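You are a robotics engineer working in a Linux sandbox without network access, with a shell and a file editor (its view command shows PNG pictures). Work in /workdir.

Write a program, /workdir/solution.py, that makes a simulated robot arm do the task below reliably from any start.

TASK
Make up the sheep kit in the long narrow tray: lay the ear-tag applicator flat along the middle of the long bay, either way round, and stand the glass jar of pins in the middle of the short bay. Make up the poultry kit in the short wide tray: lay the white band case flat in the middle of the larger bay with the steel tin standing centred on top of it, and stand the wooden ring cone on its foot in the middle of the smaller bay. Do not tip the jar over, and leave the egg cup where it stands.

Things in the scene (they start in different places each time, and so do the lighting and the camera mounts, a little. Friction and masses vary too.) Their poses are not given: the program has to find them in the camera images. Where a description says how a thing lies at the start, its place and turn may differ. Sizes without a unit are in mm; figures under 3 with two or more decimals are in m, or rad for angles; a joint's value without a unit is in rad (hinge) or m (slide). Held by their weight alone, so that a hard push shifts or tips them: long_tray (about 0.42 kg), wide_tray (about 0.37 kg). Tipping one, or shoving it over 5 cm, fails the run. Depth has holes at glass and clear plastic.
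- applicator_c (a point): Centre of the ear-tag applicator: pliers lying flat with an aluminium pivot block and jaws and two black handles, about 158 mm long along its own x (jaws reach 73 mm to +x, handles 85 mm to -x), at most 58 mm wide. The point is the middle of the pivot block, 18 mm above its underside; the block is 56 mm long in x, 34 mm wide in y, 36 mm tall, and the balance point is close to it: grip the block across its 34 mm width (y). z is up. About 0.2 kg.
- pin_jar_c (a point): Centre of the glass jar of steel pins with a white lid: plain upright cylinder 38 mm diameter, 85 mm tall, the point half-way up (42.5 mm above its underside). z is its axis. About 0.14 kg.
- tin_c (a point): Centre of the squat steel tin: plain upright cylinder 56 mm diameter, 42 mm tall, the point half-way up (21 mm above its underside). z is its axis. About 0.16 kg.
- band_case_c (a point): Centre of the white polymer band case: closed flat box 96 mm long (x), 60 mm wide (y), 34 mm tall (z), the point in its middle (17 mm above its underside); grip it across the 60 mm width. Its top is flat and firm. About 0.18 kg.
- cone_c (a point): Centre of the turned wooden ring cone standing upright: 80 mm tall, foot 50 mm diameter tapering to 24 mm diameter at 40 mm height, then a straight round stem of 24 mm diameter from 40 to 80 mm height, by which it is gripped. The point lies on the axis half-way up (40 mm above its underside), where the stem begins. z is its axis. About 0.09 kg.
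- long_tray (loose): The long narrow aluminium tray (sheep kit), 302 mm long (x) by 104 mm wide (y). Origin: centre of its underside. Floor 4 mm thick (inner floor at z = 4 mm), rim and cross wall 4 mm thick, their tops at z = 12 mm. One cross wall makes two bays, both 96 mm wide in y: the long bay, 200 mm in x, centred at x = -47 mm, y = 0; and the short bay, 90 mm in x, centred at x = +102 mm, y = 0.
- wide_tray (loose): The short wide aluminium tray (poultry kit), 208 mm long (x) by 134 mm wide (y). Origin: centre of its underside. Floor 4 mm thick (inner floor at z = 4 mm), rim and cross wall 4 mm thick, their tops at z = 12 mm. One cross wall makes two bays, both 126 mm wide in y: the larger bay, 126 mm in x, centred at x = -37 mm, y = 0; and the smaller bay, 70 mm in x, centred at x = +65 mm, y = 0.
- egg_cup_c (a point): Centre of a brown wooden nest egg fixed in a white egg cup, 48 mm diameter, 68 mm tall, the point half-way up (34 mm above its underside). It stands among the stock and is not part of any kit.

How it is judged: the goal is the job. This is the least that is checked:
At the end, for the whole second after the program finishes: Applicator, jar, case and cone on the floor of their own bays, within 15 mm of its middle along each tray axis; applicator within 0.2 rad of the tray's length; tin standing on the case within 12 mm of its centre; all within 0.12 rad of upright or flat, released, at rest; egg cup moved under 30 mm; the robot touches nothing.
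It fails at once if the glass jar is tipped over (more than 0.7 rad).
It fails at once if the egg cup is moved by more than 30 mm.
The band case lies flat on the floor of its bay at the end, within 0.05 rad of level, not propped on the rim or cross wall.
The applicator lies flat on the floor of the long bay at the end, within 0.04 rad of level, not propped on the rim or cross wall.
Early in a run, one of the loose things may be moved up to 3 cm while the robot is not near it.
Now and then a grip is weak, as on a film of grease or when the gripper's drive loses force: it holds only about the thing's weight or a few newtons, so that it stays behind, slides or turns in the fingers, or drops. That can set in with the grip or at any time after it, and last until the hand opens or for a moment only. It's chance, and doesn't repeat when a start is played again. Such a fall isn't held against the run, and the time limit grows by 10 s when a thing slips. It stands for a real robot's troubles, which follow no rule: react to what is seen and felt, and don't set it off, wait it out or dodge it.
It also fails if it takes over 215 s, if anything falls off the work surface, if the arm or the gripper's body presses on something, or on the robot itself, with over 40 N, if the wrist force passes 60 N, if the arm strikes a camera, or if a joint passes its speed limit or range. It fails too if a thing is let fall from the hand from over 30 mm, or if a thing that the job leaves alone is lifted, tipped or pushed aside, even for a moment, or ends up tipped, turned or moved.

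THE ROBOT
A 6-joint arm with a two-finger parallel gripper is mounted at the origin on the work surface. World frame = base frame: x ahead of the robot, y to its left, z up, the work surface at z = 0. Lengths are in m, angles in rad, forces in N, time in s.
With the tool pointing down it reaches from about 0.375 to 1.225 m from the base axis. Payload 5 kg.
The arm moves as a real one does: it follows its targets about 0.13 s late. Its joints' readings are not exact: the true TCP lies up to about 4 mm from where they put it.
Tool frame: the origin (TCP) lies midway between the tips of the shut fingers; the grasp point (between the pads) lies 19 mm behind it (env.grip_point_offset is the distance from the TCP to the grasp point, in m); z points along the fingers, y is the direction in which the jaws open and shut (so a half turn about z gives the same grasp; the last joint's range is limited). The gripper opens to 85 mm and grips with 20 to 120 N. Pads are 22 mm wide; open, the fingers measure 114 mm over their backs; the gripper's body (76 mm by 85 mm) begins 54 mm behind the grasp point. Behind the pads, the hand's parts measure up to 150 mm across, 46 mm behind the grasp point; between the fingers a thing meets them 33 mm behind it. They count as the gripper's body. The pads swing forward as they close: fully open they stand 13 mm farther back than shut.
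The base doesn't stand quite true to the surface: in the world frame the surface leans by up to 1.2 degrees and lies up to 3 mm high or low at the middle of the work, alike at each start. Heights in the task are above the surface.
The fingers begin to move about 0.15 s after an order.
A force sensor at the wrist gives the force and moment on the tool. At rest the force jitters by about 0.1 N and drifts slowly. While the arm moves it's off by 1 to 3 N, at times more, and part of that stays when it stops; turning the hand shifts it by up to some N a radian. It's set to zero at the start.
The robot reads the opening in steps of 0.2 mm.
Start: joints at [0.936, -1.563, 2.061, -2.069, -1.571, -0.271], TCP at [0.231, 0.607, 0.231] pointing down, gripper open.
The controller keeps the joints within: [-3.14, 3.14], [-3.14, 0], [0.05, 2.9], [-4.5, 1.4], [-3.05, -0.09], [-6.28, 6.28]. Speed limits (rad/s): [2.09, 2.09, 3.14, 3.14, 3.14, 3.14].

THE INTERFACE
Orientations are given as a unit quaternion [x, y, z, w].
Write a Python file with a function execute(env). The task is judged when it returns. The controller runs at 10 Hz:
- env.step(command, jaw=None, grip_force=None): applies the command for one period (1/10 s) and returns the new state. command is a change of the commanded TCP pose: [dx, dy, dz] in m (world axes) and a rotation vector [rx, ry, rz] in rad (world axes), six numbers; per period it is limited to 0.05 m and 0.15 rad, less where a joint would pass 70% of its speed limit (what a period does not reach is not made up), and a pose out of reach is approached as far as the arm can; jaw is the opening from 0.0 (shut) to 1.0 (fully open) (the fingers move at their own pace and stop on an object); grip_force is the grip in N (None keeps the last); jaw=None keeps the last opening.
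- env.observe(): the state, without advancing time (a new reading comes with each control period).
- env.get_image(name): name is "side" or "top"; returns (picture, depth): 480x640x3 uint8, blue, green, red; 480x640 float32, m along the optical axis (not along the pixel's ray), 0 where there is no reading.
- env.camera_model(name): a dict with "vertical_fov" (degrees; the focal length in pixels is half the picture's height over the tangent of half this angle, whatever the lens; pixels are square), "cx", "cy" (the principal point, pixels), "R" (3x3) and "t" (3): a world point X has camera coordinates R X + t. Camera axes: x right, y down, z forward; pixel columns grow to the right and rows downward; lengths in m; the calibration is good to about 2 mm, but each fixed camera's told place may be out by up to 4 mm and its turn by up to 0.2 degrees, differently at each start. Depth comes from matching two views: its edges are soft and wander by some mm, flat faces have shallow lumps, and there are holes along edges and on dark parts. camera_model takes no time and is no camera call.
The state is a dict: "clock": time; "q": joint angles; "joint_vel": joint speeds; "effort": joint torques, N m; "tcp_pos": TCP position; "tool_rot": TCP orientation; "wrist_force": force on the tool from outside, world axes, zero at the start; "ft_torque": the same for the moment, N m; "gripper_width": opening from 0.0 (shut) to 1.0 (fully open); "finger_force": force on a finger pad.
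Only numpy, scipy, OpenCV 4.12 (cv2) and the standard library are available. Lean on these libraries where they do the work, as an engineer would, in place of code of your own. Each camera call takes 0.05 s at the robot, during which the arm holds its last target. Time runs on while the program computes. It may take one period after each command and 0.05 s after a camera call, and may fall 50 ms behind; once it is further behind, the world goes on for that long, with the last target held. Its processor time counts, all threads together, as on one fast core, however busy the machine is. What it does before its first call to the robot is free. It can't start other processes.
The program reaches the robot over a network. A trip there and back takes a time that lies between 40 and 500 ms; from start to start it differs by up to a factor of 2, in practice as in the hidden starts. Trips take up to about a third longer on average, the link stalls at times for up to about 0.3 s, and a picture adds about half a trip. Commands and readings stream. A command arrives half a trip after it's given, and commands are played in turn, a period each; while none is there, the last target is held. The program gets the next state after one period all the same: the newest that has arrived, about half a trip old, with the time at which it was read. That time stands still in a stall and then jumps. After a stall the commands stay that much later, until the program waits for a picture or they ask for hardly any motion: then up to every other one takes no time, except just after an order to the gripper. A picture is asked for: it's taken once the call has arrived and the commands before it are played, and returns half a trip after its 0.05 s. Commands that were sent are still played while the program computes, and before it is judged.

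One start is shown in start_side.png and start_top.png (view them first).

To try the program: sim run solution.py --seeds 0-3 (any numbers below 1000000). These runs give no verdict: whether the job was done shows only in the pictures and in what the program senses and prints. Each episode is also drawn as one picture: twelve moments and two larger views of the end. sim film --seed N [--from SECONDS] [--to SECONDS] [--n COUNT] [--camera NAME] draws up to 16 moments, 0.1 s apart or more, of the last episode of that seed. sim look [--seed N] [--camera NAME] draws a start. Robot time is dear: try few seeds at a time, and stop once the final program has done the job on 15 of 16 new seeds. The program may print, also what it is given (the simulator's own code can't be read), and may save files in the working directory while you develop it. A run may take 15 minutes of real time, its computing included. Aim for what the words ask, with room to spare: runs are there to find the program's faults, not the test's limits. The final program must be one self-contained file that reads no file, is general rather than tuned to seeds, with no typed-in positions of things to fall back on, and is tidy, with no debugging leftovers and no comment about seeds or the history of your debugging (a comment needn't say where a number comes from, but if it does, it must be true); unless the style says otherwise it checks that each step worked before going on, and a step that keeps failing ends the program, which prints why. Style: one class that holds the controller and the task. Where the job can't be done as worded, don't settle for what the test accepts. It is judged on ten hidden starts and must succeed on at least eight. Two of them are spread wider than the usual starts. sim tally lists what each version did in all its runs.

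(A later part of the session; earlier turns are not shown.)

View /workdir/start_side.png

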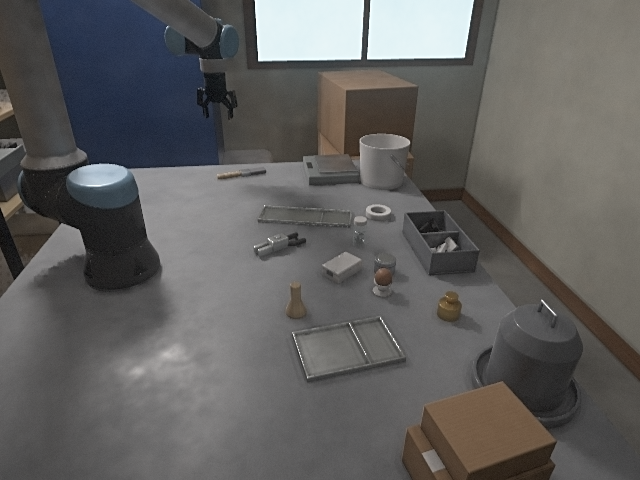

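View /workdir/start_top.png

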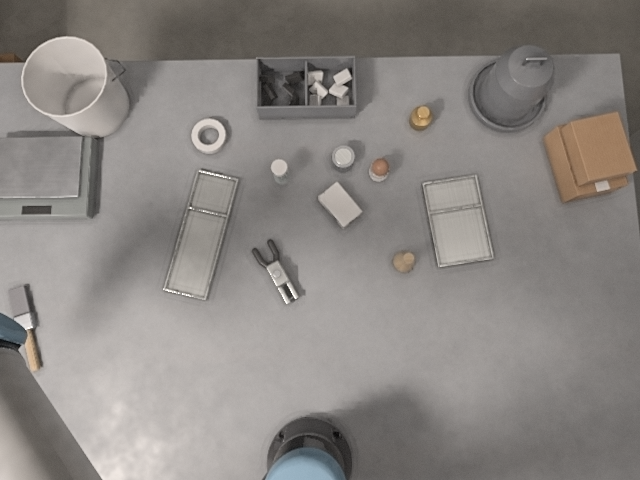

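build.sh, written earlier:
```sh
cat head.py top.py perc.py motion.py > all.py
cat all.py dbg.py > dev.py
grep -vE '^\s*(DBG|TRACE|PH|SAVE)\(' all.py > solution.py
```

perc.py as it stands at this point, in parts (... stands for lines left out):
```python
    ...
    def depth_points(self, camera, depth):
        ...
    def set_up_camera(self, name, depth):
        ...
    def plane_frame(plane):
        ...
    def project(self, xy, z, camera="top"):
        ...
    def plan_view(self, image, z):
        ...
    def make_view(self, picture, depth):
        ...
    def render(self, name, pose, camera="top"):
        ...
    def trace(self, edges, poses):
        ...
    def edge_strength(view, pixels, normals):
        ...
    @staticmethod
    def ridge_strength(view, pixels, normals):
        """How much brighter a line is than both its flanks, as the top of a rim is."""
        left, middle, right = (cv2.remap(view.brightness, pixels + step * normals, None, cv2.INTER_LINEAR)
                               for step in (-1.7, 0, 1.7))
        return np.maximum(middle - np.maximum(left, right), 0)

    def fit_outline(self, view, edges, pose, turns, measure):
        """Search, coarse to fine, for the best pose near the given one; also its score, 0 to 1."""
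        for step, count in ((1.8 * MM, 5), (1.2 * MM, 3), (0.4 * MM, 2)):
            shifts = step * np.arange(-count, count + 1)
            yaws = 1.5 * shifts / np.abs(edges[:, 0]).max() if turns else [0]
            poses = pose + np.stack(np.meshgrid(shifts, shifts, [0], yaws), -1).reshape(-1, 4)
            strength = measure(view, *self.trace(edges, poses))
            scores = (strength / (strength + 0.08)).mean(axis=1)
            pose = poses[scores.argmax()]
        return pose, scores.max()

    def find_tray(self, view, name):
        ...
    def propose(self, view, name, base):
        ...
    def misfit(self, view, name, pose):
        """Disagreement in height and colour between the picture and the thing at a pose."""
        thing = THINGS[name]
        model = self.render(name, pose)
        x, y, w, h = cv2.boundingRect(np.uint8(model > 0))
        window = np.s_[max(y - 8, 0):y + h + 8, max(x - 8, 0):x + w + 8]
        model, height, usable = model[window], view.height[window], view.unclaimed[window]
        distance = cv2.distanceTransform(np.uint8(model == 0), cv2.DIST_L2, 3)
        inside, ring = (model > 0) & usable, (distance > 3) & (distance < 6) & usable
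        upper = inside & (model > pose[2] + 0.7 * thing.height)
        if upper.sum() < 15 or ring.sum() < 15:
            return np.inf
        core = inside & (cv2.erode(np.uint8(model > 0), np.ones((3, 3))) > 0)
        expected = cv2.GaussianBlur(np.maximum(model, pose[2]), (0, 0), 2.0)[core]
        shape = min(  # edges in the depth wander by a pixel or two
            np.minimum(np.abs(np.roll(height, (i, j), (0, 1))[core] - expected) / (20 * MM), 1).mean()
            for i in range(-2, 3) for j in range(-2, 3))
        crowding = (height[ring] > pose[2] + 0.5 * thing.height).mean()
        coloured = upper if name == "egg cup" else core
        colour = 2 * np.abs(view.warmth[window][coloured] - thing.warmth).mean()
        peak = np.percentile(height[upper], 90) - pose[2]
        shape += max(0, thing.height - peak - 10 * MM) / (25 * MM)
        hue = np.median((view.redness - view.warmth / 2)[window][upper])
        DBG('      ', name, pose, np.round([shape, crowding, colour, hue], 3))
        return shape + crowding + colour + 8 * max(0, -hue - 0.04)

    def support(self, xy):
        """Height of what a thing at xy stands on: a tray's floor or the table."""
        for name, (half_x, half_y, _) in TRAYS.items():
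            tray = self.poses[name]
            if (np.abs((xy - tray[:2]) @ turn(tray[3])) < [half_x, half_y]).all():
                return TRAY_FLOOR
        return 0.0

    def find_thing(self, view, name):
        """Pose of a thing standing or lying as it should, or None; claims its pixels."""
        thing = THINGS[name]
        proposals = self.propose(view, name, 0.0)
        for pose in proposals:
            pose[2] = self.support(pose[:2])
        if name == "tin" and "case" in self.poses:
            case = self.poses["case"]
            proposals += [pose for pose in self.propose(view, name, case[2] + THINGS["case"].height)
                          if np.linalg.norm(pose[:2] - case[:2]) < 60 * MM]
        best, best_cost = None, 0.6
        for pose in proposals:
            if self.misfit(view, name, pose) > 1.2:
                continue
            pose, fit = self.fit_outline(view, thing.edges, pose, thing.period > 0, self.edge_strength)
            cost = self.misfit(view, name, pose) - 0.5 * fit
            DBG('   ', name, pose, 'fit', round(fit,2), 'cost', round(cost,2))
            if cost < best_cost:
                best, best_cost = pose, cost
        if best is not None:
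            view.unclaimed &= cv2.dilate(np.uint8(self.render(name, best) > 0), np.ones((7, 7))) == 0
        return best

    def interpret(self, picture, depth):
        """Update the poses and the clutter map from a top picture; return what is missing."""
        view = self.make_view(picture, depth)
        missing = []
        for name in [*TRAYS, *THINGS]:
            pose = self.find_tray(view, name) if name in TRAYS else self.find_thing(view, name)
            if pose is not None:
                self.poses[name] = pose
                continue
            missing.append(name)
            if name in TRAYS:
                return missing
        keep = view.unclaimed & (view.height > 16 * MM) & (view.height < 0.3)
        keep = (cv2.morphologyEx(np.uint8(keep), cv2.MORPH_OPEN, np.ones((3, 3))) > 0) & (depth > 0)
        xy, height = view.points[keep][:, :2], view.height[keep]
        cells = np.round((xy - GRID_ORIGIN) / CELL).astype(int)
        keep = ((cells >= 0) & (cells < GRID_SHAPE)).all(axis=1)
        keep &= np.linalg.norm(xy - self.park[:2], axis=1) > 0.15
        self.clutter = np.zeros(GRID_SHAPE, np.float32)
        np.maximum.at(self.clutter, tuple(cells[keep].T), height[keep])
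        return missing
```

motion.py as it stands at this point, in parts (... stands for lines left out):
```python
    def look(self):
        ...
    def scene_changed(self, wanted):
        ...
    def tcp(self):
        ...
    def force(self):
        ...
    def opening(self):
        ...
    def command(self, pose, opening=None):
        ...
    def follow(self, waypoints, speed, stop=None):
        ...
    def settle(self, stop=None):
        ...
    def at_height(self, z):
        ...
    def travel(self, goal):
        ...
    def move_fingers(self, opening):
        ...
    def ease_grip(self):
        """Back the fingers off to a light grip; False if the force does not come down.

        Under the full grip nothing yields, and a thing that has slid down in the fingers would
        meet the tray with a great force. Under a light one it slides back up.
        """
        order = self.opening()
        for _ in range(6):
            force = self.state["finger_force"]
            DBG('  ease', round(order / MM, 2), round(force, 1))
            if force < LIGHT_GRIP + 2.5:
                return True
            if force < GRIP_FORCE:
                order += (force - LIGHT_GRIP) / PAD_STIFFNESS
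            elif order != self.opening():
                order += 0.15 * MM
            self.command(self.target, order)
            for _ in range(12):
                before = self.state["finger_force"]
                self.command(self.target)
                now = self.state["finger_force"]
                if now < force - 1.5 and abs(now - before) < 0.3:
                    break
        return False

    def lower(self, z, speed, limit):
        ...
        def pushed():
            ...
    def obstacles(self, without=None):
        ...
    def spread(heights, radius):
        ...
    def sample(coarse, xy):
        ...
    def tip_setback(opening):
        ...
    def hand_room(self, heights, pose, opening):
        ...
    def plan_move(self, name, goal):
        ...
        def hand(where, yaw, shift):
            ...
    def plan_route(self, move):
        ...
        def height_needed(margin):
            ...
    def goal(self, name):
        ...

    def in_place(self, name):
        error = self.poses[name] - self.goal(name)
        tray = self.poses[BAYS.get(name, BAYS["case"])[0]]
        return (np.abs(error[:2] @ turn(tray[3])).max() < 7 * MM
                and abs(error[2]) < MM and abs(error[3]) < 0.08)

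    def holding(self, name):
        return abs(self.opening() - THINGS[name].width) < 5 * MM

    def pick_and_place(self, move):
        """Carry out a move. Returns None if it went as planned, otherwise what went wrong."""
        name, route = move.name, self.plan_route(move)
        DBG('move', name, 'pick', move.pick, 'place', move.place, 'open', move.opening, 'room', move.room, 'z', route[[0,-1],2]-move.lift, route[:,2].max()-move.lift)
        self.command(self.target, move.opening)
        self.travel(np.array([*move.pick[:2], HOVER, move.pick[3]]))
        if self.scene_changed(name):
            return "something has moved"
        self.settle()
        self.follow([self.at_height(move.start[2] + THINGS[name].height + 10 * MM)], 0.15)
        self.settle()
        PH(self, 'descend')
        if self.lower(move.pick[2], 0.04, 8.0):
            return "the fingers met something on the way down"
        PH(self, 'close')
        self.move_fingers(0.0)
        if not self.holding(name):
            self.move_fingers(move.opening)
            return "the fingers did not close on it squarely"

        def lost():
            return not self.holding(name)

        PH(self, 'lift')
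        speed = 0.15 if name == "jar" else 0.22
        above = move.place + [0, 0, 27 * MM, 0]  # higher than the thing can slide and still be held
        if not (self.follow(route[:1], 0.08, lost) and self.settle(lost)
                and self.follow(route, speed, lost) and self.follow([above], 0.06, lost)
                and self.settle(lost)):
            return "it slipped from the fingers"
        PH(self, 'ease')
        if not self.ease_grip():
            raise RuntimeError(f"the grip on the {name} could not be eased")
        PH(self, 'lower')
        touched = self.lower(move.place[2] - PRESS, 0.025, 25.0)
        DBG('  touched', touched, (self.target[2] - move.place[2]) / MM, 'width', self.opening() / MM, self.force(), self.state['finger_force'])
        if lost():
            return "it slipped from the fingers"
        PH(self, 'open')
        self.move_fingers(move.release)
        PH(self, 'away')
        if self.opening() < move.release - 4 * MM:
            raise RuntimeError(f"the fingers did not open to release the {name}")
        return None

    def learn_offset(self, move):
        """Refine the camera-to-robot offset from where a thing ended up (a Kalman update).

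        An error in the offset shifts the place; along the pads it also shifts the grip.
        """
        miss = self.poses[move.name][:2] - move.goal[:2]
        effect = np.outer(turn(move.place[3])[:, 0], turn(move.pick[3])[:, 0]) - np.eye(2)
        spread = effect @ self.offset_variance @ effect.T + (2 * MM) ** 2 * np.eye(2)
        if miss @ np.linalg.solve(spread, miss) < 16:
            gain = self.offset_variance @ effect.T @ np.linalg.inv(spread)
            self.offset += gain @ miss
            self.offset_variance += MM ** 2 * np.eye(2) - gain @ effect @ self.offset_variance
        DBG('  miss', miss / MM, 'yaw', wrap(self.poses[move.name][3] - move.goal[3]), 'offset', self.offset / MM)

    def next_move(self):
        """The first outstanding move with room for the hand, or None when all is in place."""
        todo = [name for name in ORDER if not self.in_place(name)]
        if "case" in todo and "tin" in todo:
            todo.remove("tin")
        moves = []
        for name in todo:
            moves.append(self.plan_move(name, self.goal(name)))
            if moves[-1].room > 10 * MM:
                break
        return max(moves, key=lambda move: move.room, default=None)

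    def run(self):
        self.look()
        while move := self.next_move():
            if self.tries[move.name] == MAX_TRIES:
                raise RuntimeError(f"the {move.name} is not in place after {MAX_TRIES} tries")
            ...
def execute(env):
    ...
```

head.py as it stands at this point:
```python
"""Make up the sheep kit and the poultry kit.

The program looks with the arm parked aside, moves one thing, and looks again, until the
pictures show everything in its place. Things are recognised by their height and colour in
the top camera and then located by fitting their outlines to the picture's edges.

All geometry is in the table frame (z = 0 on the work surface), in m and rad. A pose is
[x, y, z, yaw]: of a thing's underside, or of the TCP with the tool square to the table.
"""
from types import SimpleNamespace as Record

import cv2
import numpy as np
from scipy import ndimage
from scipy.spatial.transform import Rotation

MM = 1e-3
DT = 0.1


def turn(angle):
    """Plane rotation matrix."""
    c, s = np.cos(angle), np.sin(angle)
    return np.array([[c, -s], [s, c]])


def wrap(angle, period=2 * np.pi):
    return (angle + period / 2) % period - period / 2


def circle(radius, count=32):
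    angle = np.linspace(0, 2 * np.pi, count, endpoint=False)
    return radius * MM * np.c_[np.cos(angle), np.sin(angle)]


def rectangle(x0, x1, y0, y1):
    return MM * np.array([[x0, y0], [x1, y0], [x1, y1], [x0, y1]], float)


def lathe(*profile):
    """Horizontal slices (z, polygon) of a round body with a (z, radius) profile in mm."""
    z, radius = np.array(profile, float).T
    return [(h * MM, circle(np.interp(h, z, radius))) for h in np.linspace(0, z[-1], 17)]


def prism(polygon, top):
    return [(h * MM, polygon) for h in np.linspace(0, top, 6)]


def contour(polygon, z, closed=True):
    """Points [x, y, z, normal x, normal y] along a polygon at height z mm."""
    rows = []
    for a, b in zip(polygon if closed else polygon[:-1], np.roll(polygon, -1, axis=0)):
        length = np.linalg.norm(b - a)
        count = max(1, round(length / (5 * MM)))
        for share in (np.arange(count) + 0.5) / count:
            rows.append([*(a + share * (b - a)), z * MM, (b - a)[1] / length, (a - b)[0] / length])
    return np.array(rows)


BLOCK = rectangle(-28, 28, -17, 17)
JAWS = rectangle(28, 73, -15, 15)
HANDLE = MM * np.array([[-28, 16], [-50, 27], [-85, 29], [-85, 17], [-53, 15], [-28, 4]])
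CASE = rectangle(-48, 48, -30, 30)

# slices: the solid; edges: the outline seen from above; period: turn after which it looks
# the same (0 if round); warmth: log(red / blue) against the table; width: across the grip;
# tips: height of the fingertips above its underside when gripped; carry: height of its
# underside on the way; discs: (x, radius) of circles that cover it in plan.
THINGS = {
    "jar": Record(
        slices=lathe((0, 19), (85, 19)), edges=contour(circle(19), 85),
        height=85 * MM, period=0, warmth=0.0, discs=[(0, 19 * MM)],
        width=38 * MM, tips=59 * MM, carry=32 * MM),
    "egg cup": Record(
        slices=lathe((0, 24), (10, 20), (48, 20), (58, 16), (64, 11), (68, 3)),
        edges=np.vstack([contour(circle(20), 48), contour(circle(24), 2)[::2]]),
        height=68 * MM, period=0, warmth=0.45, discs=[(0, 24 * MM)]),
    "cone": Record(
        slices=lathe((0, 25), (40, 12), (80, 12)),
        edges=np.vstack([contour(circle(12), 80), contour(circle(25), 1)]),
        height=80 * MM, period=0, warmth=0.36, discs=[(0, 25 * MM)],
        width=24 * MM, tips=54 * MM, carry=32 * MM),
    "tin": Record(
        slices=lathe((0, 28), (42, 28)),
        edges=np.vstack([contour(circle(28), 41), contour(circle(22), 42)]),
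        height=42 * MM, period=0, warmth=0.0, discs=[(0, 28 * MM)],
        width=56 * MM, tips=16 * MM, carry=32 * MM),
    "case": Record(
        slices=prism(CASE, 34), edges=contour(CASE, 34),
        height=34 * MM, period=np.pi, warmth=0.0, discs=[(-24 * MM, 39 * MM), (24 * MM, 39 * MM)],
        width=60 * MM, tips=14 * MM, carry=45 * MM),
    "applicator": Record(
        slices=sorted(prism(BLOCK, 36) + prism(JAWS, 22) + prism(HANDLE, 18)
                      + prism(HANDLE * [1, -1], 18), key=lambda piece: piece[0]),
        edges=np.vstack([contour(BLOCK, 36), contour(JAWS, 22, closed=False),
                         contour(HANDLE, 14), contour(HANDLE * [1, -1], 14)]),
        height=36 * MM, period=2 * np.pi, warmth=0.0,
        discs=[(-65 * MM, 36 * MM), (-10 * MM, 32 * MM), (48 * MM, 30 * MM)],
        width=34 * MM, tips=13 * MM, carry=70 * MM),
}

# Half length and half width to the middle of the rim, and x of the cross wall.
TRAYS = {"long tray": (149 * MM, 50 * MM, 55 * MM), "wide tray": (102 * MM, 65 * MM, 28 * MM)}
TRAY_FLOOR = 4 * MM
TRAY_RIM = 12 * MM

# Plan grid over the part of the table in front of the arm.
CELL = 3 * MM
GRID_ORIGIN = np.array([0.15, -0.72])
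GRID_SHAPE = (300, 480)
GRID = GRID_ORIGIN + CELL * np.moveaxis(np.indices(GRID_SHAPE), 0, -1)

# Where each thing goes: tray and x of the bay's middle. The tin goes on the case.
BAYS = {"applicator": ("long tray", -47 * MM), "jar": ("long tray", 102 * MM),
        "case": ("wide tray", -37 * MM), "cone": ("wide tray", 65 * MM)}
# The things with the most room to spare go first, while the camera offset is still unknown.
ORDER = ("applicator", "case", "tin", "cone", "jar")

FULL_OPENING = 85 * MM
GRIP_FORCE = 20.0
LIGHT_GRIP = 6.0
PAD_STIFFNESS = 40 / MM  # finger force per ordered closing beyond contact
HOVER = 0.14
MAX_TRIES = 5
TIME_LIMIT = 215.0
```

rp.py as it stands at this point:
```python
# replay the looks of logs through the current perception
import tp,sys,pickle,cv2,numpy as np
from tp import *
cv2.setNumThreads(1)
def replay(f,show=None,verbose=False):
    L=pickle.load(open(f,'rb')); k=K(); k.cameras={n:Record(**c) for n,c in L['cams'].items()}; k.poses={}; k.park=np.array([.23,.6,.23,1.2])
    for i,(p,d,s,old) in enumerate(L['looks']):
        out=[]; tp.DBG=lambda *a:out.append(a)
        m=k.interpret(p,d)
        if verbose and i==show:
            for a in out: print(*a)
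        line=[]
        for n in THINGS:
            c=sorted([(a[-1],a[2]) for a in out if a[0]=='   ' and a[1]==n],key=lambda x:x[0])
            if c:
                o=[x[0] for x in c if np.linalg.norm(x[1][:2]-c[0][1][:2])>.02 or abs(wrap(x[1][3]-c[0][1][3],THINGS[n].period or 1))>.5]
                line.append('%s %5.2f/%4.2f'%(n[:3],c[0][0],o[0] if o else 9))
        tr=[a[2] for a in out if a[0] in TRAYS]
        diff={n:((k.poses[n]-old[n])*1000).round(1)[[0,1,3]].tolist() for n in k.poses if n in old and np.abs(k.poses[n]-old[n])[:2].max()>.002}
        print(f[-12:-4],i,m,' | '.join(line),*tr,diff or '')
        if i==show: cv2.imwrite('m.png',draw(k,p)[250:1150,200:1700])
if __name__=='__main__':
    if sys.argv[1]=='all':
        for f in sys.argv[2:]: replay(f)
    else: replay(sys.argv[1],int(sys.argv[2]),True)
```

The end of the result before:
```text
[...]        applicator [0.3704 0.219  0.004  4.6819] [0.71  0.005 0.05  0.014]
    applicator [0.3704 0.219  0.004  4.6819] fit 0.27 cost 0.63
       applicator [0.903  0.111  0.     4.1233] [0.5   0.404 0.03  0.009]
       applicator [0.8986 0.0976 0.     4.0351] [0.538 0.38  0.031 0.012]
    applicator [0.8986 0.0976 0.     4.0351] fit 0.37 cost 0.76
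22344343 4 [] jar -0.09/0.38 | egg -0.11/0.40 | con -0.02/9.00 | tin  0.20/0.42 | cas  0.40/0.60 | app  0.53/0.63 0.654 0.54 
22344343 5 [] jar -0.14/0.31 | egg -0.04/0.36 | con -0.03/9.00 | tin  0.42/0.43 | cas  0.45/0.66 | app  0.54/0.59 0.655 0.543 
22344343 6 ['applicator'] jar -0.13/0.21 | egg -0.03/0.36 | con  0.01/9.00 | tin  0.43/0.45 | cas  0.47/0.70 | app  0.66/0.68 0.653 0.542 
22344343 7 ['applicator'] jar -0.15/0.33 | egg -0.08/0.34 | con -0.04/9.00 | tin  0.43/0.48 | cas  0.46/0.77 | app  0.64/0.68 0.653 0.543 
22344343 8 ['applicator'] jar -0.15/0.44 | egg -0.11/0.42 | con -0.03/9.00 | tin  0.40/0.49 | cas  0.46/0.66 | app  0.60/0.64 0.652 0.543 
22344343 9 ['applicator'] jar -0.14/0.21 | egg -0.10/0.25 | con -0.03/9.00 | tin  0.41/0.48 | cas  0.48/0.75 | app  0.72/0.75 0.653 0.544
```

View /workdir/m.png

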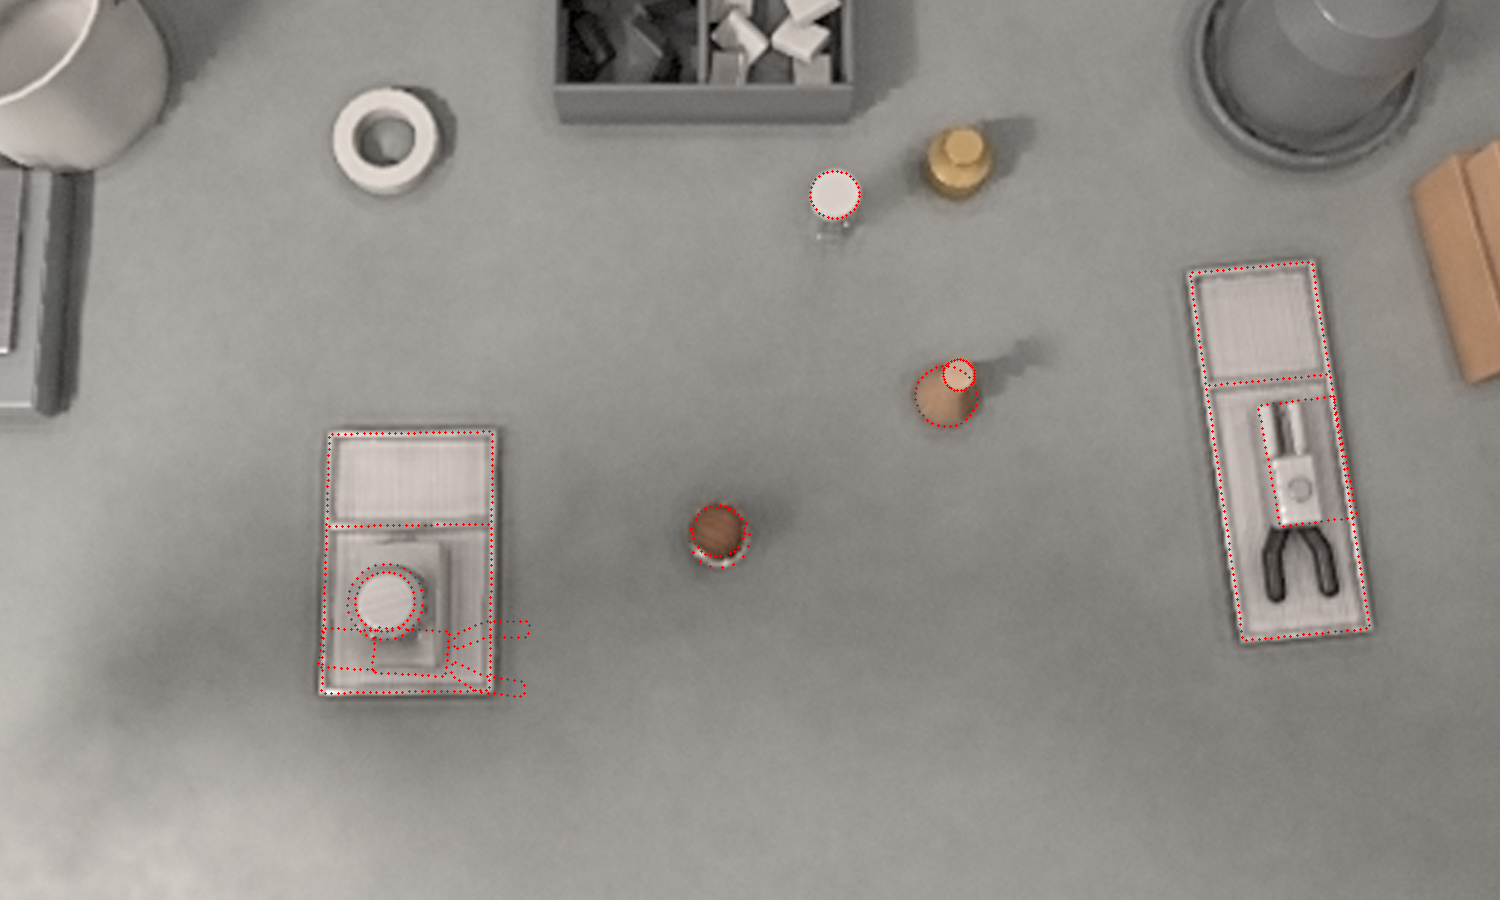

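```bash
cd /workdir; python3 - <<'E'
def R(a,b):
    global s
    assert a in s,a
    s=s.replace(a,b)
s=open('perc.py').read()
R('''        model, height, usable = model[window], view.height[window], view.unclaimed[window]
''','''        ground = self.render("case", self.poses["case"])[window] if pose[2] > TRAY_FLOOR else pose[2]
        model, height, usable = model[window], view.height[window], view.unclaimed[window]
''')
R("np.maximum(model, pose[2])","np.maximum(model, ground)")
i=s.index("    def find_thing"); j=s.index("    def interpret")
s=s[:i]+'''    def visible_edges(self, name, pose):
        """A thing's outline, with the part of its foot that faces the top camera."""
        thing, camera = THINGS[name], self.cameras["top"]
        if name not in ("case", "tin"):
            return thing.edges
        foot = contour(thing.slices[0][1], 1)
        to_camera = ((-camera.R.T @ camera.t)[:2] - pose[:2]) @ turn(pose[3])
        return np.vstack([thing.edges, foot[foot[:, 3:] @ to_camera > 0.1]])

    def find_thing(self, view, name):
        """Pose of a thing standing or lying the right way up, or None."""
        thing, expected = THINGS[name], self.poses.get(name)
        proposals = self.propose(view, name, 0.0)
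        for pose in proposals:
            pose[2] = self.support(pose[:2])
        if expected is not None:
            proposals.append(expected)
        if name == "tin" and "case" in self.poses:
            case = self.poses["case"]
            proposals += [pose for pose in self.propose(view, name, case[2] + THINGS["case"].height)
                          if np.linalg.norm(pose[:2] - case[:2]) < 60 * MM]
        best, best_cost = None, 0.4 if expected is None else 0.3
        for pose in proposals:
            if self.misfit(view, name, pose) > 1.2:
                continue
            pose, fit = self.fit_outline(view, self.visible_edges(name, pose), pose,
                                         thing.period > 0, self.edge_strength)
            cost = self.misfit(view, name, pose) - 0.5 * fit
            if expected is not None and np.linalg.norm(pose[:2] - expected[:2]) < 40 * MM:
                cost -= 0.2
            DBG('   ', name, pose, 'fit', round(fit,2), 'cost', round(cost,2))
            if cost < best_cost:
                best, best_cost = pose, cost
        return best

    def find_covered_case(self, view):
        """With the tin on it little of the case shows: move its pose only on clear evidence."""
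        known = self.poses["case"]
        edges = self.visible_edges("case", known)
        hidden = np.float32(cv2.dilate(self.render("tin", self.poses["tin"]), np.ones((5, 5))) > 0)
        edges = edges[cv2.remap(hidden, self.trace(edges, known[None])[0], None, cv2.INTER_NEAREST)[0] == 0]
        pose, fit = self.fit_outline(view, edges, known, True, self.edge_strength)
        unmoved = self.outline_scores(view, edges, known[None], self.edge_strength)[0]
        DBG('   ', 'case', pose, 'covered', (pose - known) * 1000, fit, round(unmoved - fit, 2))
        return pose if fit > unmoved + 0.15 else known

'''+s[j:]
R('''            strength = measure(view, *self.trace(edges, poses))
            scores = (strength / (strength + 0.08)).mean(axis=1)
''','''            scores = self.outline_scores(view, edges, poses, measure)
''')
R('''    def fit_outline(''','''    def outline_scores(self, view, edges, poses, measure):
        """How much of the outline shows in the picture, 0 to 1, for each of the poses."""
        strength = measure(view, *self.trace(edges, poses))
        return (strength / (strength + 0.08)).mean(axis=1)

    def fit_outline(''')
R("also its score, 0 to 1.","also its score.")
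i=s.index("        missing = []"); j=s.index("        keep = view.unclaimed &")
s=s[:i]+'''        for name in TRAYS:
            pose = self.find_tray(view, name)
            if pose is None:
                return [name]
            self.poses[name] = pose
        missing = []
        for name in THINGS:
            covered = name == "case" and "tin" not in missing and self.poses["tin"][2] > TRAY_FLOOR
            pose = self.find_covered_case(view) if covered else self.find_thing(view, name)
            if pose is None:
                missing.append(name)
                continue
            self.poses[name] = pose
            view.unclaimed &= cv2.dilate(self.render(name, pose), np.ones((7, 7))) == 0
'''+s[j:]
R("        core = inside & (cv2.erode(np.uint8(model > 0), np.ones((3, 3))) > 0)\n","")
R("        if upper.sum() < 15 or ring.sum() < 15:","        core = inside & (cv2.erode(model, np.ones((3, 3))) > 0)\n        if min(upper.sum(), core.sum(), ring.sum()) < 15:")
open('perc.py','w').write(s)

s=open('motion.py').read()
i=s.index("        order = self.opening()\n"); j=s.index("    def lower")
s=s[:i]+'''        order = self.opening() + 0.1 * MM
        for _ in range(5):
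            force = self.state["finger_force"]
            DBG('  ease', round(order / MM, 2), round(force, 1))
            if force < LIGHT_GRIP + 2.5:
                return True
            self.command(self.target, order)
            for _ in range(20):
                before = self.state
                self.command(self.target)
                now = self.state["finger_force"]
                fresh = self.state["clock"] > before["clock"]
                if fresh and now < force - 1.5 and abs(now - before["finger_force"]) < 0.5:
                    break
            order += (now - LIGHT_GRIP) / PAD_STIFFNESS
        return False

'''+s[j:]
i=s.index("    def holding"); j=s.index("    def learn_offset")
s=s[:i]+'''    def holding(self, name):
        return abs(self.opening() - THINGS[name].width) < 5 * MM

    def grip_is_firm(self):
        return self.state["finger_force"] > 0.6 * GRIP_FORCE

    def grip(self, move):
        """Close on the thing, afresh if the grip feels weak; if it will not do, let go again."""
        for _ in range(3):
            self.move_fingers(0.0)
            square = self.holding(move.name)
            if square and self.grip_is_firm():
                return True
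            DBG('  bad grip', self.opening(), self.state['finger_force'])
            self.move_fingers(move.opening)
            if not square:
                break
        return False

    def set_down(self, move, pose):
        """Lower the held thing with the hand to a pose and let go; False if it was lost first."""
        def lost():
            return not self.holding(move.name)

        if not (self.follow([pose + [0, 0, MAX_SLIDE, 0]], 0.06, lost) and self.settle(lost)):
            return False
        PH(self, 'ease')
        if not self.ease_grip():
            raise RuntimeError(f"the grip on the {move.name} could not be eased")
        PH(self, 'lower')
        self.lower(pose[2], 0.025, 25.0)
        DBG('  down', round((self.target[2] - pose[2]) / MM, 1), 'width', round(self.opening() / MM, 1), self.force().round(1), round(self.state['finger_force'], 1))
        if lost():
            return False
        PH(self, 'open')
        self.move_fingers(move.release)
        if self.opening() < move.release - 4 * MM:
            raise RuntimeError(f"the fingers did not open to release the {move.name}")
        return True

    def pick_and_place(self, move):
        """Carry out a move. Returns None if it went as planned, otherwise what went wrong."""
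        name, route = move.name, self.plan_route(move)
        DBG('move', name, 'pick', move.pick, 'place', move.place, 'open', move.opening, 'room', round(move.room,4), 'z', route[[0,-1],2]-move.lift, round(route[:,2].max()-move.lift,3))
        self.command(self.target, move.opening)
        self.travel(np.array([*move.pick[:2], HOVER, move.pick[3]]))
        if self.scene_changed(name):
            return "something has moved"
        self.settle()
        self.follow([self.at_height(move.start[2] + THINGS[name].height + 10 * MM)], 0.15)
        self.settle()
        PH(self, 'descend')
        if self.lower(move.pick[2], 0.04, 8.0):
            return "the fingers met something on the way down"
        PH(self, 'close')
        if not self.grip(move):
            return "no good grip"

        def lost():
            return not self.holding(name)

        PH(self, 'lift')
        if not (self.follow(route[:1], 0.08, lost) and self.settle(lost)):
            return "it stayed behind"
        if not self.grip_is_firm():
            self.set_down(move, move.pick)
            return "the grip went weak"
        PH(self, 'carry')
        if not (self.follow(route, 0.15 if name == "jar" else 0.22, lost) and self.set_down(move, move.place)):
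            return "it slipped from the fingers"
        self.poses[name] = move.goal
        return None

'''+s[j:]
R("            SAVE(self","            self.state = self.env.observe()\n            SAVE(self")
open('motion.py','w').write(s)
s=open('head.py').read()
R("tips=59","tips=63");R("tips=54","tips=58");R("tips=16","tips=20")
R("HOVER = 0.14\n","MAX_SLIDE = 26 * MM  # a thing that slides farther has left the fingers\nHOVER = 0.14\n")
open('head.py','w').write(s)
E
sed -i 's/m=k.interpret(p,d)/if i and old["tin"][2]>.01 and k.poses["tin"][2]<.01: k.poses["tin"]=old["tin"]\n        m=k.interpret(p,d)/' rp.py
export OPENBLAS_NUM_THREADS=1; python3 rp.py logs/22344343.pkl 4 | grep -E "^2|covered"; python3 tp.py | grep -E "^(===|rep|\[|    (tin|case))" | grep -vE "cost (0\.[5-9]|1)"
```

```text
22344343 0 [] jar -0.09/9.00 | egg -0.03/0.34 | con -0.06/9.00 | tin  0.02/0.38 | cas -0.13/0.72 | app -0.05/0.11 0.64 0.524 
22344343 1 [] jar -0.36/9.00 | egg -0.21/0.41 | con -0.23/9.00 | tin -0.17/0.57 | cas -0.33/0.52 | app  0.03/0.25 0.653 0.509 
22344343 2 [] jar -0.37/9.00 | egg -0.31/0.36 | con -0.26/9.00 | tin -0.22/0.44 | cas  0.13/0.52 | app -0.22/0.01 0.654 0.543 {'case': [-0.0, -2.2, 12.5]}
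22344343 3 [] jar -0.36/9.00 | egg -0.30/0.32 | con -0.28/9.00 | tin -0.16/0.52 | cas -0.06/0.54 | app -0.19/0.02 0.652 0.535 
    case [0.4104 0.2292 0.004  0.0125] covered [ 0.8 -1.8  0.   0. ] 0.39316577 -0.03
22344343 4 [] jar -0.29/0.38 | egg -0.31/0.40 | con -0.22/9.00 | tin  0.01/0.46 | cas -0.03/9.00 | app -0.21/-0.00 0.654 0.54 {'case': [-109.8, 700.2, -111.4], 'applicator': [119.4, -681.6, -1425.2]}
22344343 5 [] jar -0.34/0.31 | egg -0.24/0.36 | con -0.23/9.00 | tin -0.05/0.44 | cas -0.03/9.00 | app -0.27/-0.04 0.655 0.543 {'tin': [-178.2, -310.4, 0.0], 'case': [-106.8, 695.0, -98.9], 'applicator': [-430.6, -369.0, -3185.2]}
22344343 6 [] jar -0.33/0.21 | egg -0.23/0.36 | con -0.20/9.00 | tin -0.11/0.42 | cas -0.03/9.00 | app -0.20/0.02 0.653 0.542 {'tin': [-176.2, -310.0, 0.0], 'case': [-106.6, 694.8, -86.4], 'applicator': [-429.8, -365.2, -3100.5]}
22344343 7 [] jar -0.35/0.33 | egg -0.28/0.34 | con -0.24/9.00 | tin -0.13/0.45 | cas -0.03/9.00 | app -0.24/0.07 0.653 0.543 {'tin': [-177.4, -310.2, 0.0], 'case': [-106.6, 695.0, -86.4], 'applicator': [-429.8, -365.2, -3099.2]}
22344343 8 [] jar -0.35/0.44 | egg -0.31/0.42 | con -0.23/9.00 | tin -0.13/0.50 | cas -0.03/9.00 | app -0.23/0.05 0.652 0.543 {'tin': [-175.8, -310.2, 0.0], 'case': [-106.6, 694.8, -86.4], 'applicator': [-430.2, -365.2, -3099.2]}
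22344343 9 [] jar -0.34/0.21 | egg -0.30/0.25 | con -0.23/9.00 | tin -0.07/0.45 | cas -0.03/9.00 | app -0.22/0.01 0.653 0.544 {'tin': [-176.2, -309.4, 0.0], 'case': [-106.6, 694.8, -86.4], 'applicator': [-429.8, -365.2, -3099.2]}
===== 0
    tin [ 0.628  -0.1338  0.      0.    ] fit 0.49 cost -0.1
    tin [ 0.4658 -0.1646  0.      0.    ] fit 0.28 cost 0.49
    tin [0.5724 0.171  0.     0.    ] fit 0.43 cost 0.44
    case [ 0.4392 -0.1696  0.      0.1276] fit 0.75 cost -0.15
[] 3.2551164627075195
rep 1.3517518043518066 {'long tray': [0.0, -0.0, 0.0], 'wide tray': [0.0, 0.2, -0.0], 'jar': [0.0, 0.0, 0.0], 'egg cup': [-1.8, 0.2, 0.0], 'cone': [0.0, 0.0, 0.0], 'tin': [0.0, 0.0, 0.0], 'case': [0.0, 0.0, 0.0], 'applicator': [0.0, 0.0, 0.0]}
===== 1
    tin [0.591 0.018 0.    0.   ] fit 0.5 cost -0.0
    case [0.4888 0.2144 0.     1.5182] fit 0.66 cost -0.12
[] 3.2676544189453125
rep 1.3534245491027832 {'long tray': [0.2, -0.0, 0.0], 'wide tray': [0.0, 0.2, 1.2], 'jar': [-0.0, 0.0, 0.0], 'egg cup': [0.0, 0.0, 0.0], 'cone': [-0.4, 0.0, 0.0], 'tin': [0.0, 0.0, 0.0], 'case': [0.2, 0.0, 0.0], 'applicator': [2.0, -0.2, -7.1]}
===== 2
    tin [0.4118 0.2072 0.     0.    ] fit 0.5 cost 0.02
    tin [ 0.369 -0.215  0.     0.   ] fit 0.47 cost 0.44
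    case [ 0.5324 -0.1676  0.      0.6604] fit 0.61 cost -0.1
[] 2.3321990966796875
rep 1.2079124450683594 {'long tray': [0.0, -0.0, 0.3], 'wide tray': [-0.0, -0.1, 1.2], 'jar': [0.0, 0.0, 0.0], 'egg cup': [0.4, 0.0, 0.0], 'cone': [0.0, 0.0, 0.0], 'tin': [0.2, 0.0, 0.0], 'case': [-0.4, -0.4, 0.0], 'applicator': [-0.4, -0.4, 0.0]}
===== 3
    tin [0.47  0.081 0.    0.   ] fit 0.54 cost 0.06
    tin [0.626  0.2298 0.     0.    ] fit 0.32 cost 0.48
    case [0.6556 0.2312 0.     2.7364] fit 0.65 cost -0.12
[] 2.1579153537750244
rep 1.333024501800537 {'long tray': [-0.0, 0.2, 0.0], 'wide tray': [-0.2, 0.1, -0.0], 'jar': [0.0, 0.0, 0.0], 'egg cup': [0.2, 0.0, 0.0], 'cone': [0.0, 0.0, 0.0], 'tin': [0.0, 0.0, 0.0], 'case': [0.0, -0.2, 0.0], 'applicator': [0.0, 0.0, -2.2]}
===== 4
    tin [0.4502 0.147  0.     0.    ] fit 0.53 cost 0.03
    tin [0.6024 0.2516 0.     0.    ] fit 0.42 cost 0.48
    case [ 0.5654 -0.0188  0.      1.4557] fit 0.66 cost -0.11
[] 2.301722764968872
rep 1.185617208480835 {'long tray': [0.2, -0.0, -0.0], 'wide tray': [-0.2, 0.1, 0.0], 'jar': [0.0, 0.4, 0.0], 'egg cup': [0.0, 0.2, 0.0], 'cone': [0.2, 0.0, 0.0], 'tin': [0.0, 0.0, 0.0], 'case': [0.0, 0.0, 0.0], 'applicator': [0.0, 0.0, 0.0]}
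===== 5
    tin [0.4916 0.1868 0.     0.    ] fit 0.55 cost -0.06
    tin [ 0.4656 -0.0552  0.      0.    ] fit 0.47 cost 0.34
    case [0.658  0.1042 0.     0.2802] fit 0.68 cost -0.11
[] 2.3735766410827637
rep 1.1991546154022217 {'long tray': [0.1, -0.2, -0.3], 'wide tray': [-0.2, -0.3, 0.0], 'jar': [0.0, 0.0, 0.0], 'egg cup': [0.2, 0.0, 0.0], 'cone': [0.0, 0.0, 0.0], 'tin': [0.0, 0.0, 0.0], 'case': [0.0, 0.0, 0.0], 'applicator': [0.0, -0.4, 7.1]}
===== 6
    tin [ 0.6234 -0.1976  0.      0.    ] fit 0.47 cost -0.13
    tin [ 0.4466 -0.1178  0.      0.    ] fit 0.44 cost 0.35
    case [0.5186 0.0378 0.     0.7979] fit 0.67 cost -0.08
[] 2.3586206436157227
rep 1.2175776958465576 {'long tray': [0.1, -0.0, -0.0], 'wide tray': [0.3, 0.1, -1.8], 'jar': [0.0, 0.0, 0.0], 'egg cup': [0.0, 0.0, 0.0], 'cone': [-0.4, 0.0, 0.0], 'tin': [0.2, 0.0, 0.0], 'case': [0.0, 0.0, 0.0], 'applicator': [0.4, 0.0, 7.1]}
===== 7
    tin [ 0.5012 -0.0422  0.      0.    ] fit 0.54 cost -0.12
    tin [0.5248 0.1684 0.     0.    ] fit 0.45 cost 0.32
    case [0.4106 0.2568 0.     2.5963] fit 0.69 cost -0.17
[] 2.135118007659912
rep 1.2375802993774414 {'long tray': [0.2, -0.2, 0.3], 'wide tray': [-0.0, -0.0, 0.0], 'jar': [0.2, 0.0, 0.0], 'egg cup': [0.0, 0.0, 0.0], 'cone': [0.0, 0.0, 0.0], 'tin': [0.0, -0.2, 0.0], 'case': [0.0, 0.0, 0.0], 'applicator': [0.0, -1.4, -63.5]}
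===== 8
    tin [ 0.682  -0.0428  0.      0.    ] fit 0.6 cost -0.13
    case [ 0.616  -0.2258  0.      2.565 ] fit 0.64 cost -0.03
    case [ 0.9142 -0.091   0.     -0.0437] fit 0.55 cost 0.48
[] 2.358107089996338
rep 1.249448537826538 {'long tray': [0.1, 0.1, -0.0], 'wide tray': [-0.1, -0.2, 0.0], 'jar': [0.0, 0.0, 0.0], 'egg cup': [0.0, 0.0, 0.0], 'cone': [0.0, 0.4, 0.0], 'tin': [0.0, 0.4, 0.0], 'case': [0.4, 0.0, -12.5], 'applicator': [-1.4, -1.0, 10.6]}
===== 9
    tin [ 0.653  -0.1404  0.      0.    ] fit 0.5 cost -0.13
    case [ 0.4394 -0.0778  0.      1.9635] fit 0.74 cost -0.28
[] 2.5064804553985596
rep 1.462465763092041 {'long tray': [0.0, 0.0, -0.3], 'wide tray': [0.1, -0.0, 0.0], 'jar': [0.0, 0.0, 0.0], 'egg cup': [0.0, 0.0, 0.0], 'cone': [0.0, 0.0, 0.0], 'tin': [0.2, 0.2, 0.0], 'case': [0.0, 0.0, 0.0], 'applicator': [-0.0, 0.0, 0.0]}
```

```bash
cd /workdir; sh build.sh; time sim run dev.py --seeds 0-3
```

```text
seed 0: ran (129.02 s, 5.0 s of it while the program computed)
  peaks (forces smoothed over 0.04 s; joint_speed as a share of its limit): {'wrist_N': 6.71, 'joint_speed': 0.44}
  printed:
    t=2.9 look 
    move applicator pick [0.572  0.0048 0.0122 1.6013] place [ 0.4911 -0.4601  0.0162  0.0901] open 0.066 room 0.016 z [0.07 0.07] 0.07
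      ease 33.56 21.1
      ease 33.76 14.0
      ease 33.79 7.2
      down 0.0 width 33.8 [ 0.6 -0.2  5.6] 7.7
    t=25.3 look  MOVED jar [ 9.2 13.   0.   0. ]
      miss [5.  1.8] yaw 0.007058823529411562 offset [-4.351  -0.5377]
    move case pick [ 0.6556  0.2312  0.0094 -0.3927] place [0.4112 0.2326 0.0134 0.009 ] open 0.085 room 0.0125 z [0.045 0.045] 0.045
      ease 59.41 22.7
      ease 59.63 14.7
      ease 59.66 7.2
      down -0.0 width 59.7 [ 1.6 -1.5 -2. ] 7.2
    t=44.5 look 
      miss [-3.0108 -1.9784] yaw 3.1200970718854677 offset [-3.2544  0.9817]
    move tin pick [0.47   0.081  0.0163 0.5236] place [0.4082 0.2306 0.0543 0.5236] open 0.085 room 0.0145 z [0.032 0.053] 0.053
      ease 55.04 21.5
      ease 55.33 17.4
      ease 55.41 9.2
      ease 55.43 7.1
      down 0.0 width 55.5 [ 0.8 -0.6 -1.1] 7.1
    t=62.7 look 
      miss [1.4 0.8] yaw 0.0 offset [-3.2566  0.9838]
    move cone pick [ 0.5798 -0.1946  0.0577  0.5236] place [0.5131 0.2337 0.0617 0.5236] open 0.056 room 0.016 z [0.032 0.032] 0.032
    cone: it stayed behind; looking again
    t=75.0 look 
    move cone pick [ 0.5802 -0.195   0.0577  0.5236] place [0.5133 0.2335 0.0617 0.5236] open 0.056 room 0.016 z [0.032 0.032] 0.032
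      ease 23.1 21.4
      ease 23.33 15.0
      ease 23.4 9.0
      ease 23.43 7.0
      down -0.0 width 23.4 [ 1.4 -0.3 -0.7] 7.0
    t=94.4 look 
      miss [2.292  1.4696] yaw 0.0 offset [-3.223   0.9451]
    move jar pick [ 0.721  -0.102   0.0618  0.5236] place [ 0.6365 -0.447   0.0658  0.5236] open 0.07 room 0.016 z [0.032 0.032] 0.032
    jar: it stayed behind; looking again
    t=106.6 look 
    move jar pick [ 0.7202 -0.1006  0.0618  0.5236] place [ 0.6364 -0.4468  0.0658  0.5236] open 0.07 room 0.016 z [0.032 0.032] 0.032
      ease 37.17 20.3
      ease 37.39 14.7
      ease 37.46 9.0
      ease 37.49 7.1
      down 0.0 width 37.5 [ 1.3 -0.  -1.8] 7.1
    t=127.6 look 
      miss [-1.8404  1.1931] yaw 0.0 offset [-2.7602  0.3264]
    Both kits are made up.
    /workdir/logs/22381235.pkl
seed 1: ran (112.97 s, 4.79 s of it while the program computed)
  peaks (forces smoothed over 0.04 s; joint_speed as a share of its limit): {'wrist_N': 6.51, 'joint_speed': 0.42}
  printed:
    t=2.4 look 
    move applicator pick [0.5303 0.0919 0.0122 0.1963] place [ 0.4555 -0.2449  0.0162  0.0066] open 0.066 room 0.016 z [0.07 0.07] 0.083
      ease 34.13 19.5
      ease 34.33 13.9
      ease 34.36 7.3
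      down 0.0 width 34.4 [-1.8 -0.1  3.5] 1.9
    t=22.7 look 
      miss [-1.8732  8.3847] yaw 0.03798956909371398 offset [ 0.0832 -6.7978]
    move applicator pick [ 0.4696 -0.2364  0.0162  0.0446] place [ 0.4717 -0.2448  0.0162  0.0066] open 0.066 room 0.016 z [0.07 0.07] 0.07
      ease 33.94 21.8
      ease 34.14 14.0
      ease 34.2 8.6
      ease 34.23 7.0
      down 0.0 width 34.2 [-1.9  0.1 -1.9] 7.1
    t=41.8 look  MOVED applicator [  1.2  -6.    0.  -28.2]
      miss [-0.8733  2.4045] yaw 0.009754274976066846 offset [ 0.0812 -8.0351]
    move case pick [0.4892 0.2144 0.0094 1.527 ] place [0.3716 0.3965 0.0134 0.0553] open 0.085 room 0.0125 z [0.045 0.045] 0.045
      ease 59.41 22.1
      ease 59.61 14.0
      ease 59.58 4.8
      down -0.0 width 59.7 [-1.3 -0.2 -1.7] 4.8
    t=59.6 look 
      miss [ 0.3874 -1.3158] yaw 0.025955882352941106 offset [ 0.2185 -7.4861]
    move tin pick [0.5912 0.018  0.0163 0.5236] place [0.372  0.3952 0.0543 0.5236] open 0.085 room 0.0145 z [0.032 0.053] 0.053
      ease 55.23 21.6
      ease 55.41 13.4
      ease 55.46 7.8
      down 0.0 width 55.5 [-0.8 -0.2 -1.3] 7.8
    t=77.2 look 
      miss [ 4.  -1.8] yaw 0.0 offset [-0.7171 -6.5656]
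    move cone pick [0.7    0.0978 0.0577 0.5236] place [0.4737 0.402  0.0617 0.5236] open 0.056 room 0.016 z [0.032 0.032] 0.032
      ease 23.29 19.7
      ease 23.49 13.8
      ease 23.57 9.5
      ease 23.62 7.7
      down -0.0 width 23.6 [-1.3 -0.3 -0.8] 7.7
    t=94.1 look 
      miss [0.4503 0.8016] yaw 0.0 offset [-0.6038 -6.7044]
    move jar pick [ 0.5968 -0.1342  0.0618  0.5236] place [ 0.6174 -0.244   0.0658  0.5236] open 0.07 room 0.016 z [0.032 0.032] 0.032
      ease 37.17 20.3
      ease 37.43 16.2
      ease 37.5 8.9
      ease 37.52 7.0
      down 0.0 width 37.5 [-1.7  0.3  5.2] 7.4
    t=111.5 look 
      miss [ 0.193  -0.0147] yaw 0.0 offset [-0.6284 -6.67  ]
    Both kits are made up.
    /workdir/logs/22377074.pkl
seed 2: ran (140.67 s, 6.36 s of it while the program computed)
  peaks (forces smoothed over 0.04 s; joint_speed as a share of its limit): {'wrist_N': 9.11, 'joint_speed': 0.48}
  printed:
    t=3.1 look 
    move case pick [ 0.4231 -0.1716  0.0094  0.1276] place [ 0.3803 -0.3089  0.0134  0.0741] open 0.085 room 0.0125 z [0.045 0.045] 0.045
    case: something has moved; looking again
    t=9.8 look  MOVED case [ 9.8 27.   0.   0. ]
    move cone pick [0.6564 0.1638 0.0577 0.5236] place [ 0.4979 -0.3003  0.0617  0.5236] open 0.056 room 0.016 z [0.032 0.032] 0.032
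      ease 23.1 19.7
      ease 23.36 16.3
      ease 23.49 11.1
      ease 23.56 8.7
      ease 23.59 7.5
      down -0.0 width 23.6 [-1.5  0.5  8.7] 8.0
    t=32.1 look 
      miss [ 1.6854 -6.5433] yaw 0.0 offset [-2.6037  4.5098]
    move applicator pick [0.5782 0.176  0.0122 1.4203] place [0.5535 0.4043 0.0162 2.9882] open 0.066 room 0.016 z [0.07 0.07] 0.07
      ease 33.56 21.1
      ease 33.85 17.8
      ease 33.93 9.2
      ease 33.96 7.1
      down 0.0 width 34.0 [-0.8  0.5 -2.3] 7.2
    t=52.1 look 
      miss [9.4786 1.2544] yaw -0.0147095126050103 offset [-7.6906  1.9375]
    move applicator pick [ 0.563   0.4056  0.0162 -0.1681] place [ 0.5535  0.4043  0.0162 -0.1534] open 0.066 room 0.016 z [0.07 0.07] 0.07
    applicator: it stayed behind; looking again
    t=63.0 look  MOVED applicator [   0.    10.4    0.  -109.4]
    move applicator pick [ 0.563   0.416   0.0162 -0.2775] place [ 0.5535  0.4043  0.0162 -0.1534] open 0.066 room 0.016 z [0.07 0.07] 0.07
      ease 33.56 20.8
      ease 33.81 16.2
      ease 33.88 8.6
      ease 33.9 6.9
      down 0.0 width 33.8 [-0.6 -0.  -2.1] 6.9
    t=80.9 look  MOVED applicator [ -8.1 -14.1   0.  184.1]
      miss [ 1.4 -2.4] yaw 0.05999999999999961 offset [-7.7904  2.7362]
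    move jar pick [ 0.4564 -0.067   0.0618  0.5236] place [0.7037 0.3811 0.0658 0.5236] open 0.07 room 0.016 z [0.032 0.032] 0.032
      ease 37.17 20.2
      ease 37.37 14.0
      ease 37.44 9.0
      ease 37.47 7.2
      down 0.0 width 37.5 [-0.7 -0.4 -1.5] 7.2
    t=100.2 look 
      miss [-1.4  3.6] yaw 0.0 offset [-6.3422  1.3942]
    move case pick [ 0.4488 -0.1426  0.0094  0.1239] place [ 0.3963 -0.3074  0.0134  0.0712] open 0.085 room 0.0125 z [0.045 0.045] 0.045
      ease 59.41 22.1
      ease 59.58 12.7
      ease 59.57 5.7
      down -0.0 width 59.7 [-1.5  1.2  5.6] 6.4
    t=119.6 look 
      miss [-0.7232 -0.1521] yaw 0.010073529411764426 offset [-6.3413  1.4195]
    move tin pick [ 0.628  -0.1338  0.0163  0.5236] place [ 0.3956 -0.3076  0.0543  0.5236] open 0.085 room 0.0145 z [0.032 0.053] 0.053
      ease 55.04 21.5
      ease 55.32 17.1
      ease 55.4 9.2
      ease 55.43 7.1
      down 0.0 width 55.5 [-1.2  0.3  2.8] 7.4
    t=139.3 look 
      miss [1.8 0.6] yaw 0.0 offset [-6.4754  1.5344]
    Both kits are made up.
    /workdir/logs/22385493.pkl
seed 3: stopped at 8.79 s: the force at the wrist passed 60 N (8.79 s, 1.18 s of it while the program computed)
  peaks (forces smoothed over 0.04 s; joint_speed as a share of its limit): {'wrist_N': 60.14, 'joint_speed': 0.47}
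  printed:
    t=2.9 look 
    move applicator pick [ 0.3736 -0.215   0.0122  1.3603] place [ 0.3517  0.3586  0.0162 -0.206 ] open 0.066 room 0.016 z [0.07 0.07] 0.095
    /workdir/logs/22361081.pkl
seed 0 drawn, picture: /workdir/pics/film_19_0.png
seed 1 drawn, picture: /workdir/pics/film_19_1.png
seed 2 drawn, picture: /workdir/pics/film_19_2.png
seed 3 drawn, picture: /workdir/pics/film_19_3.png
4 run

real	4m30.575s
user	0m0.076s
sys	0m0.026s
```

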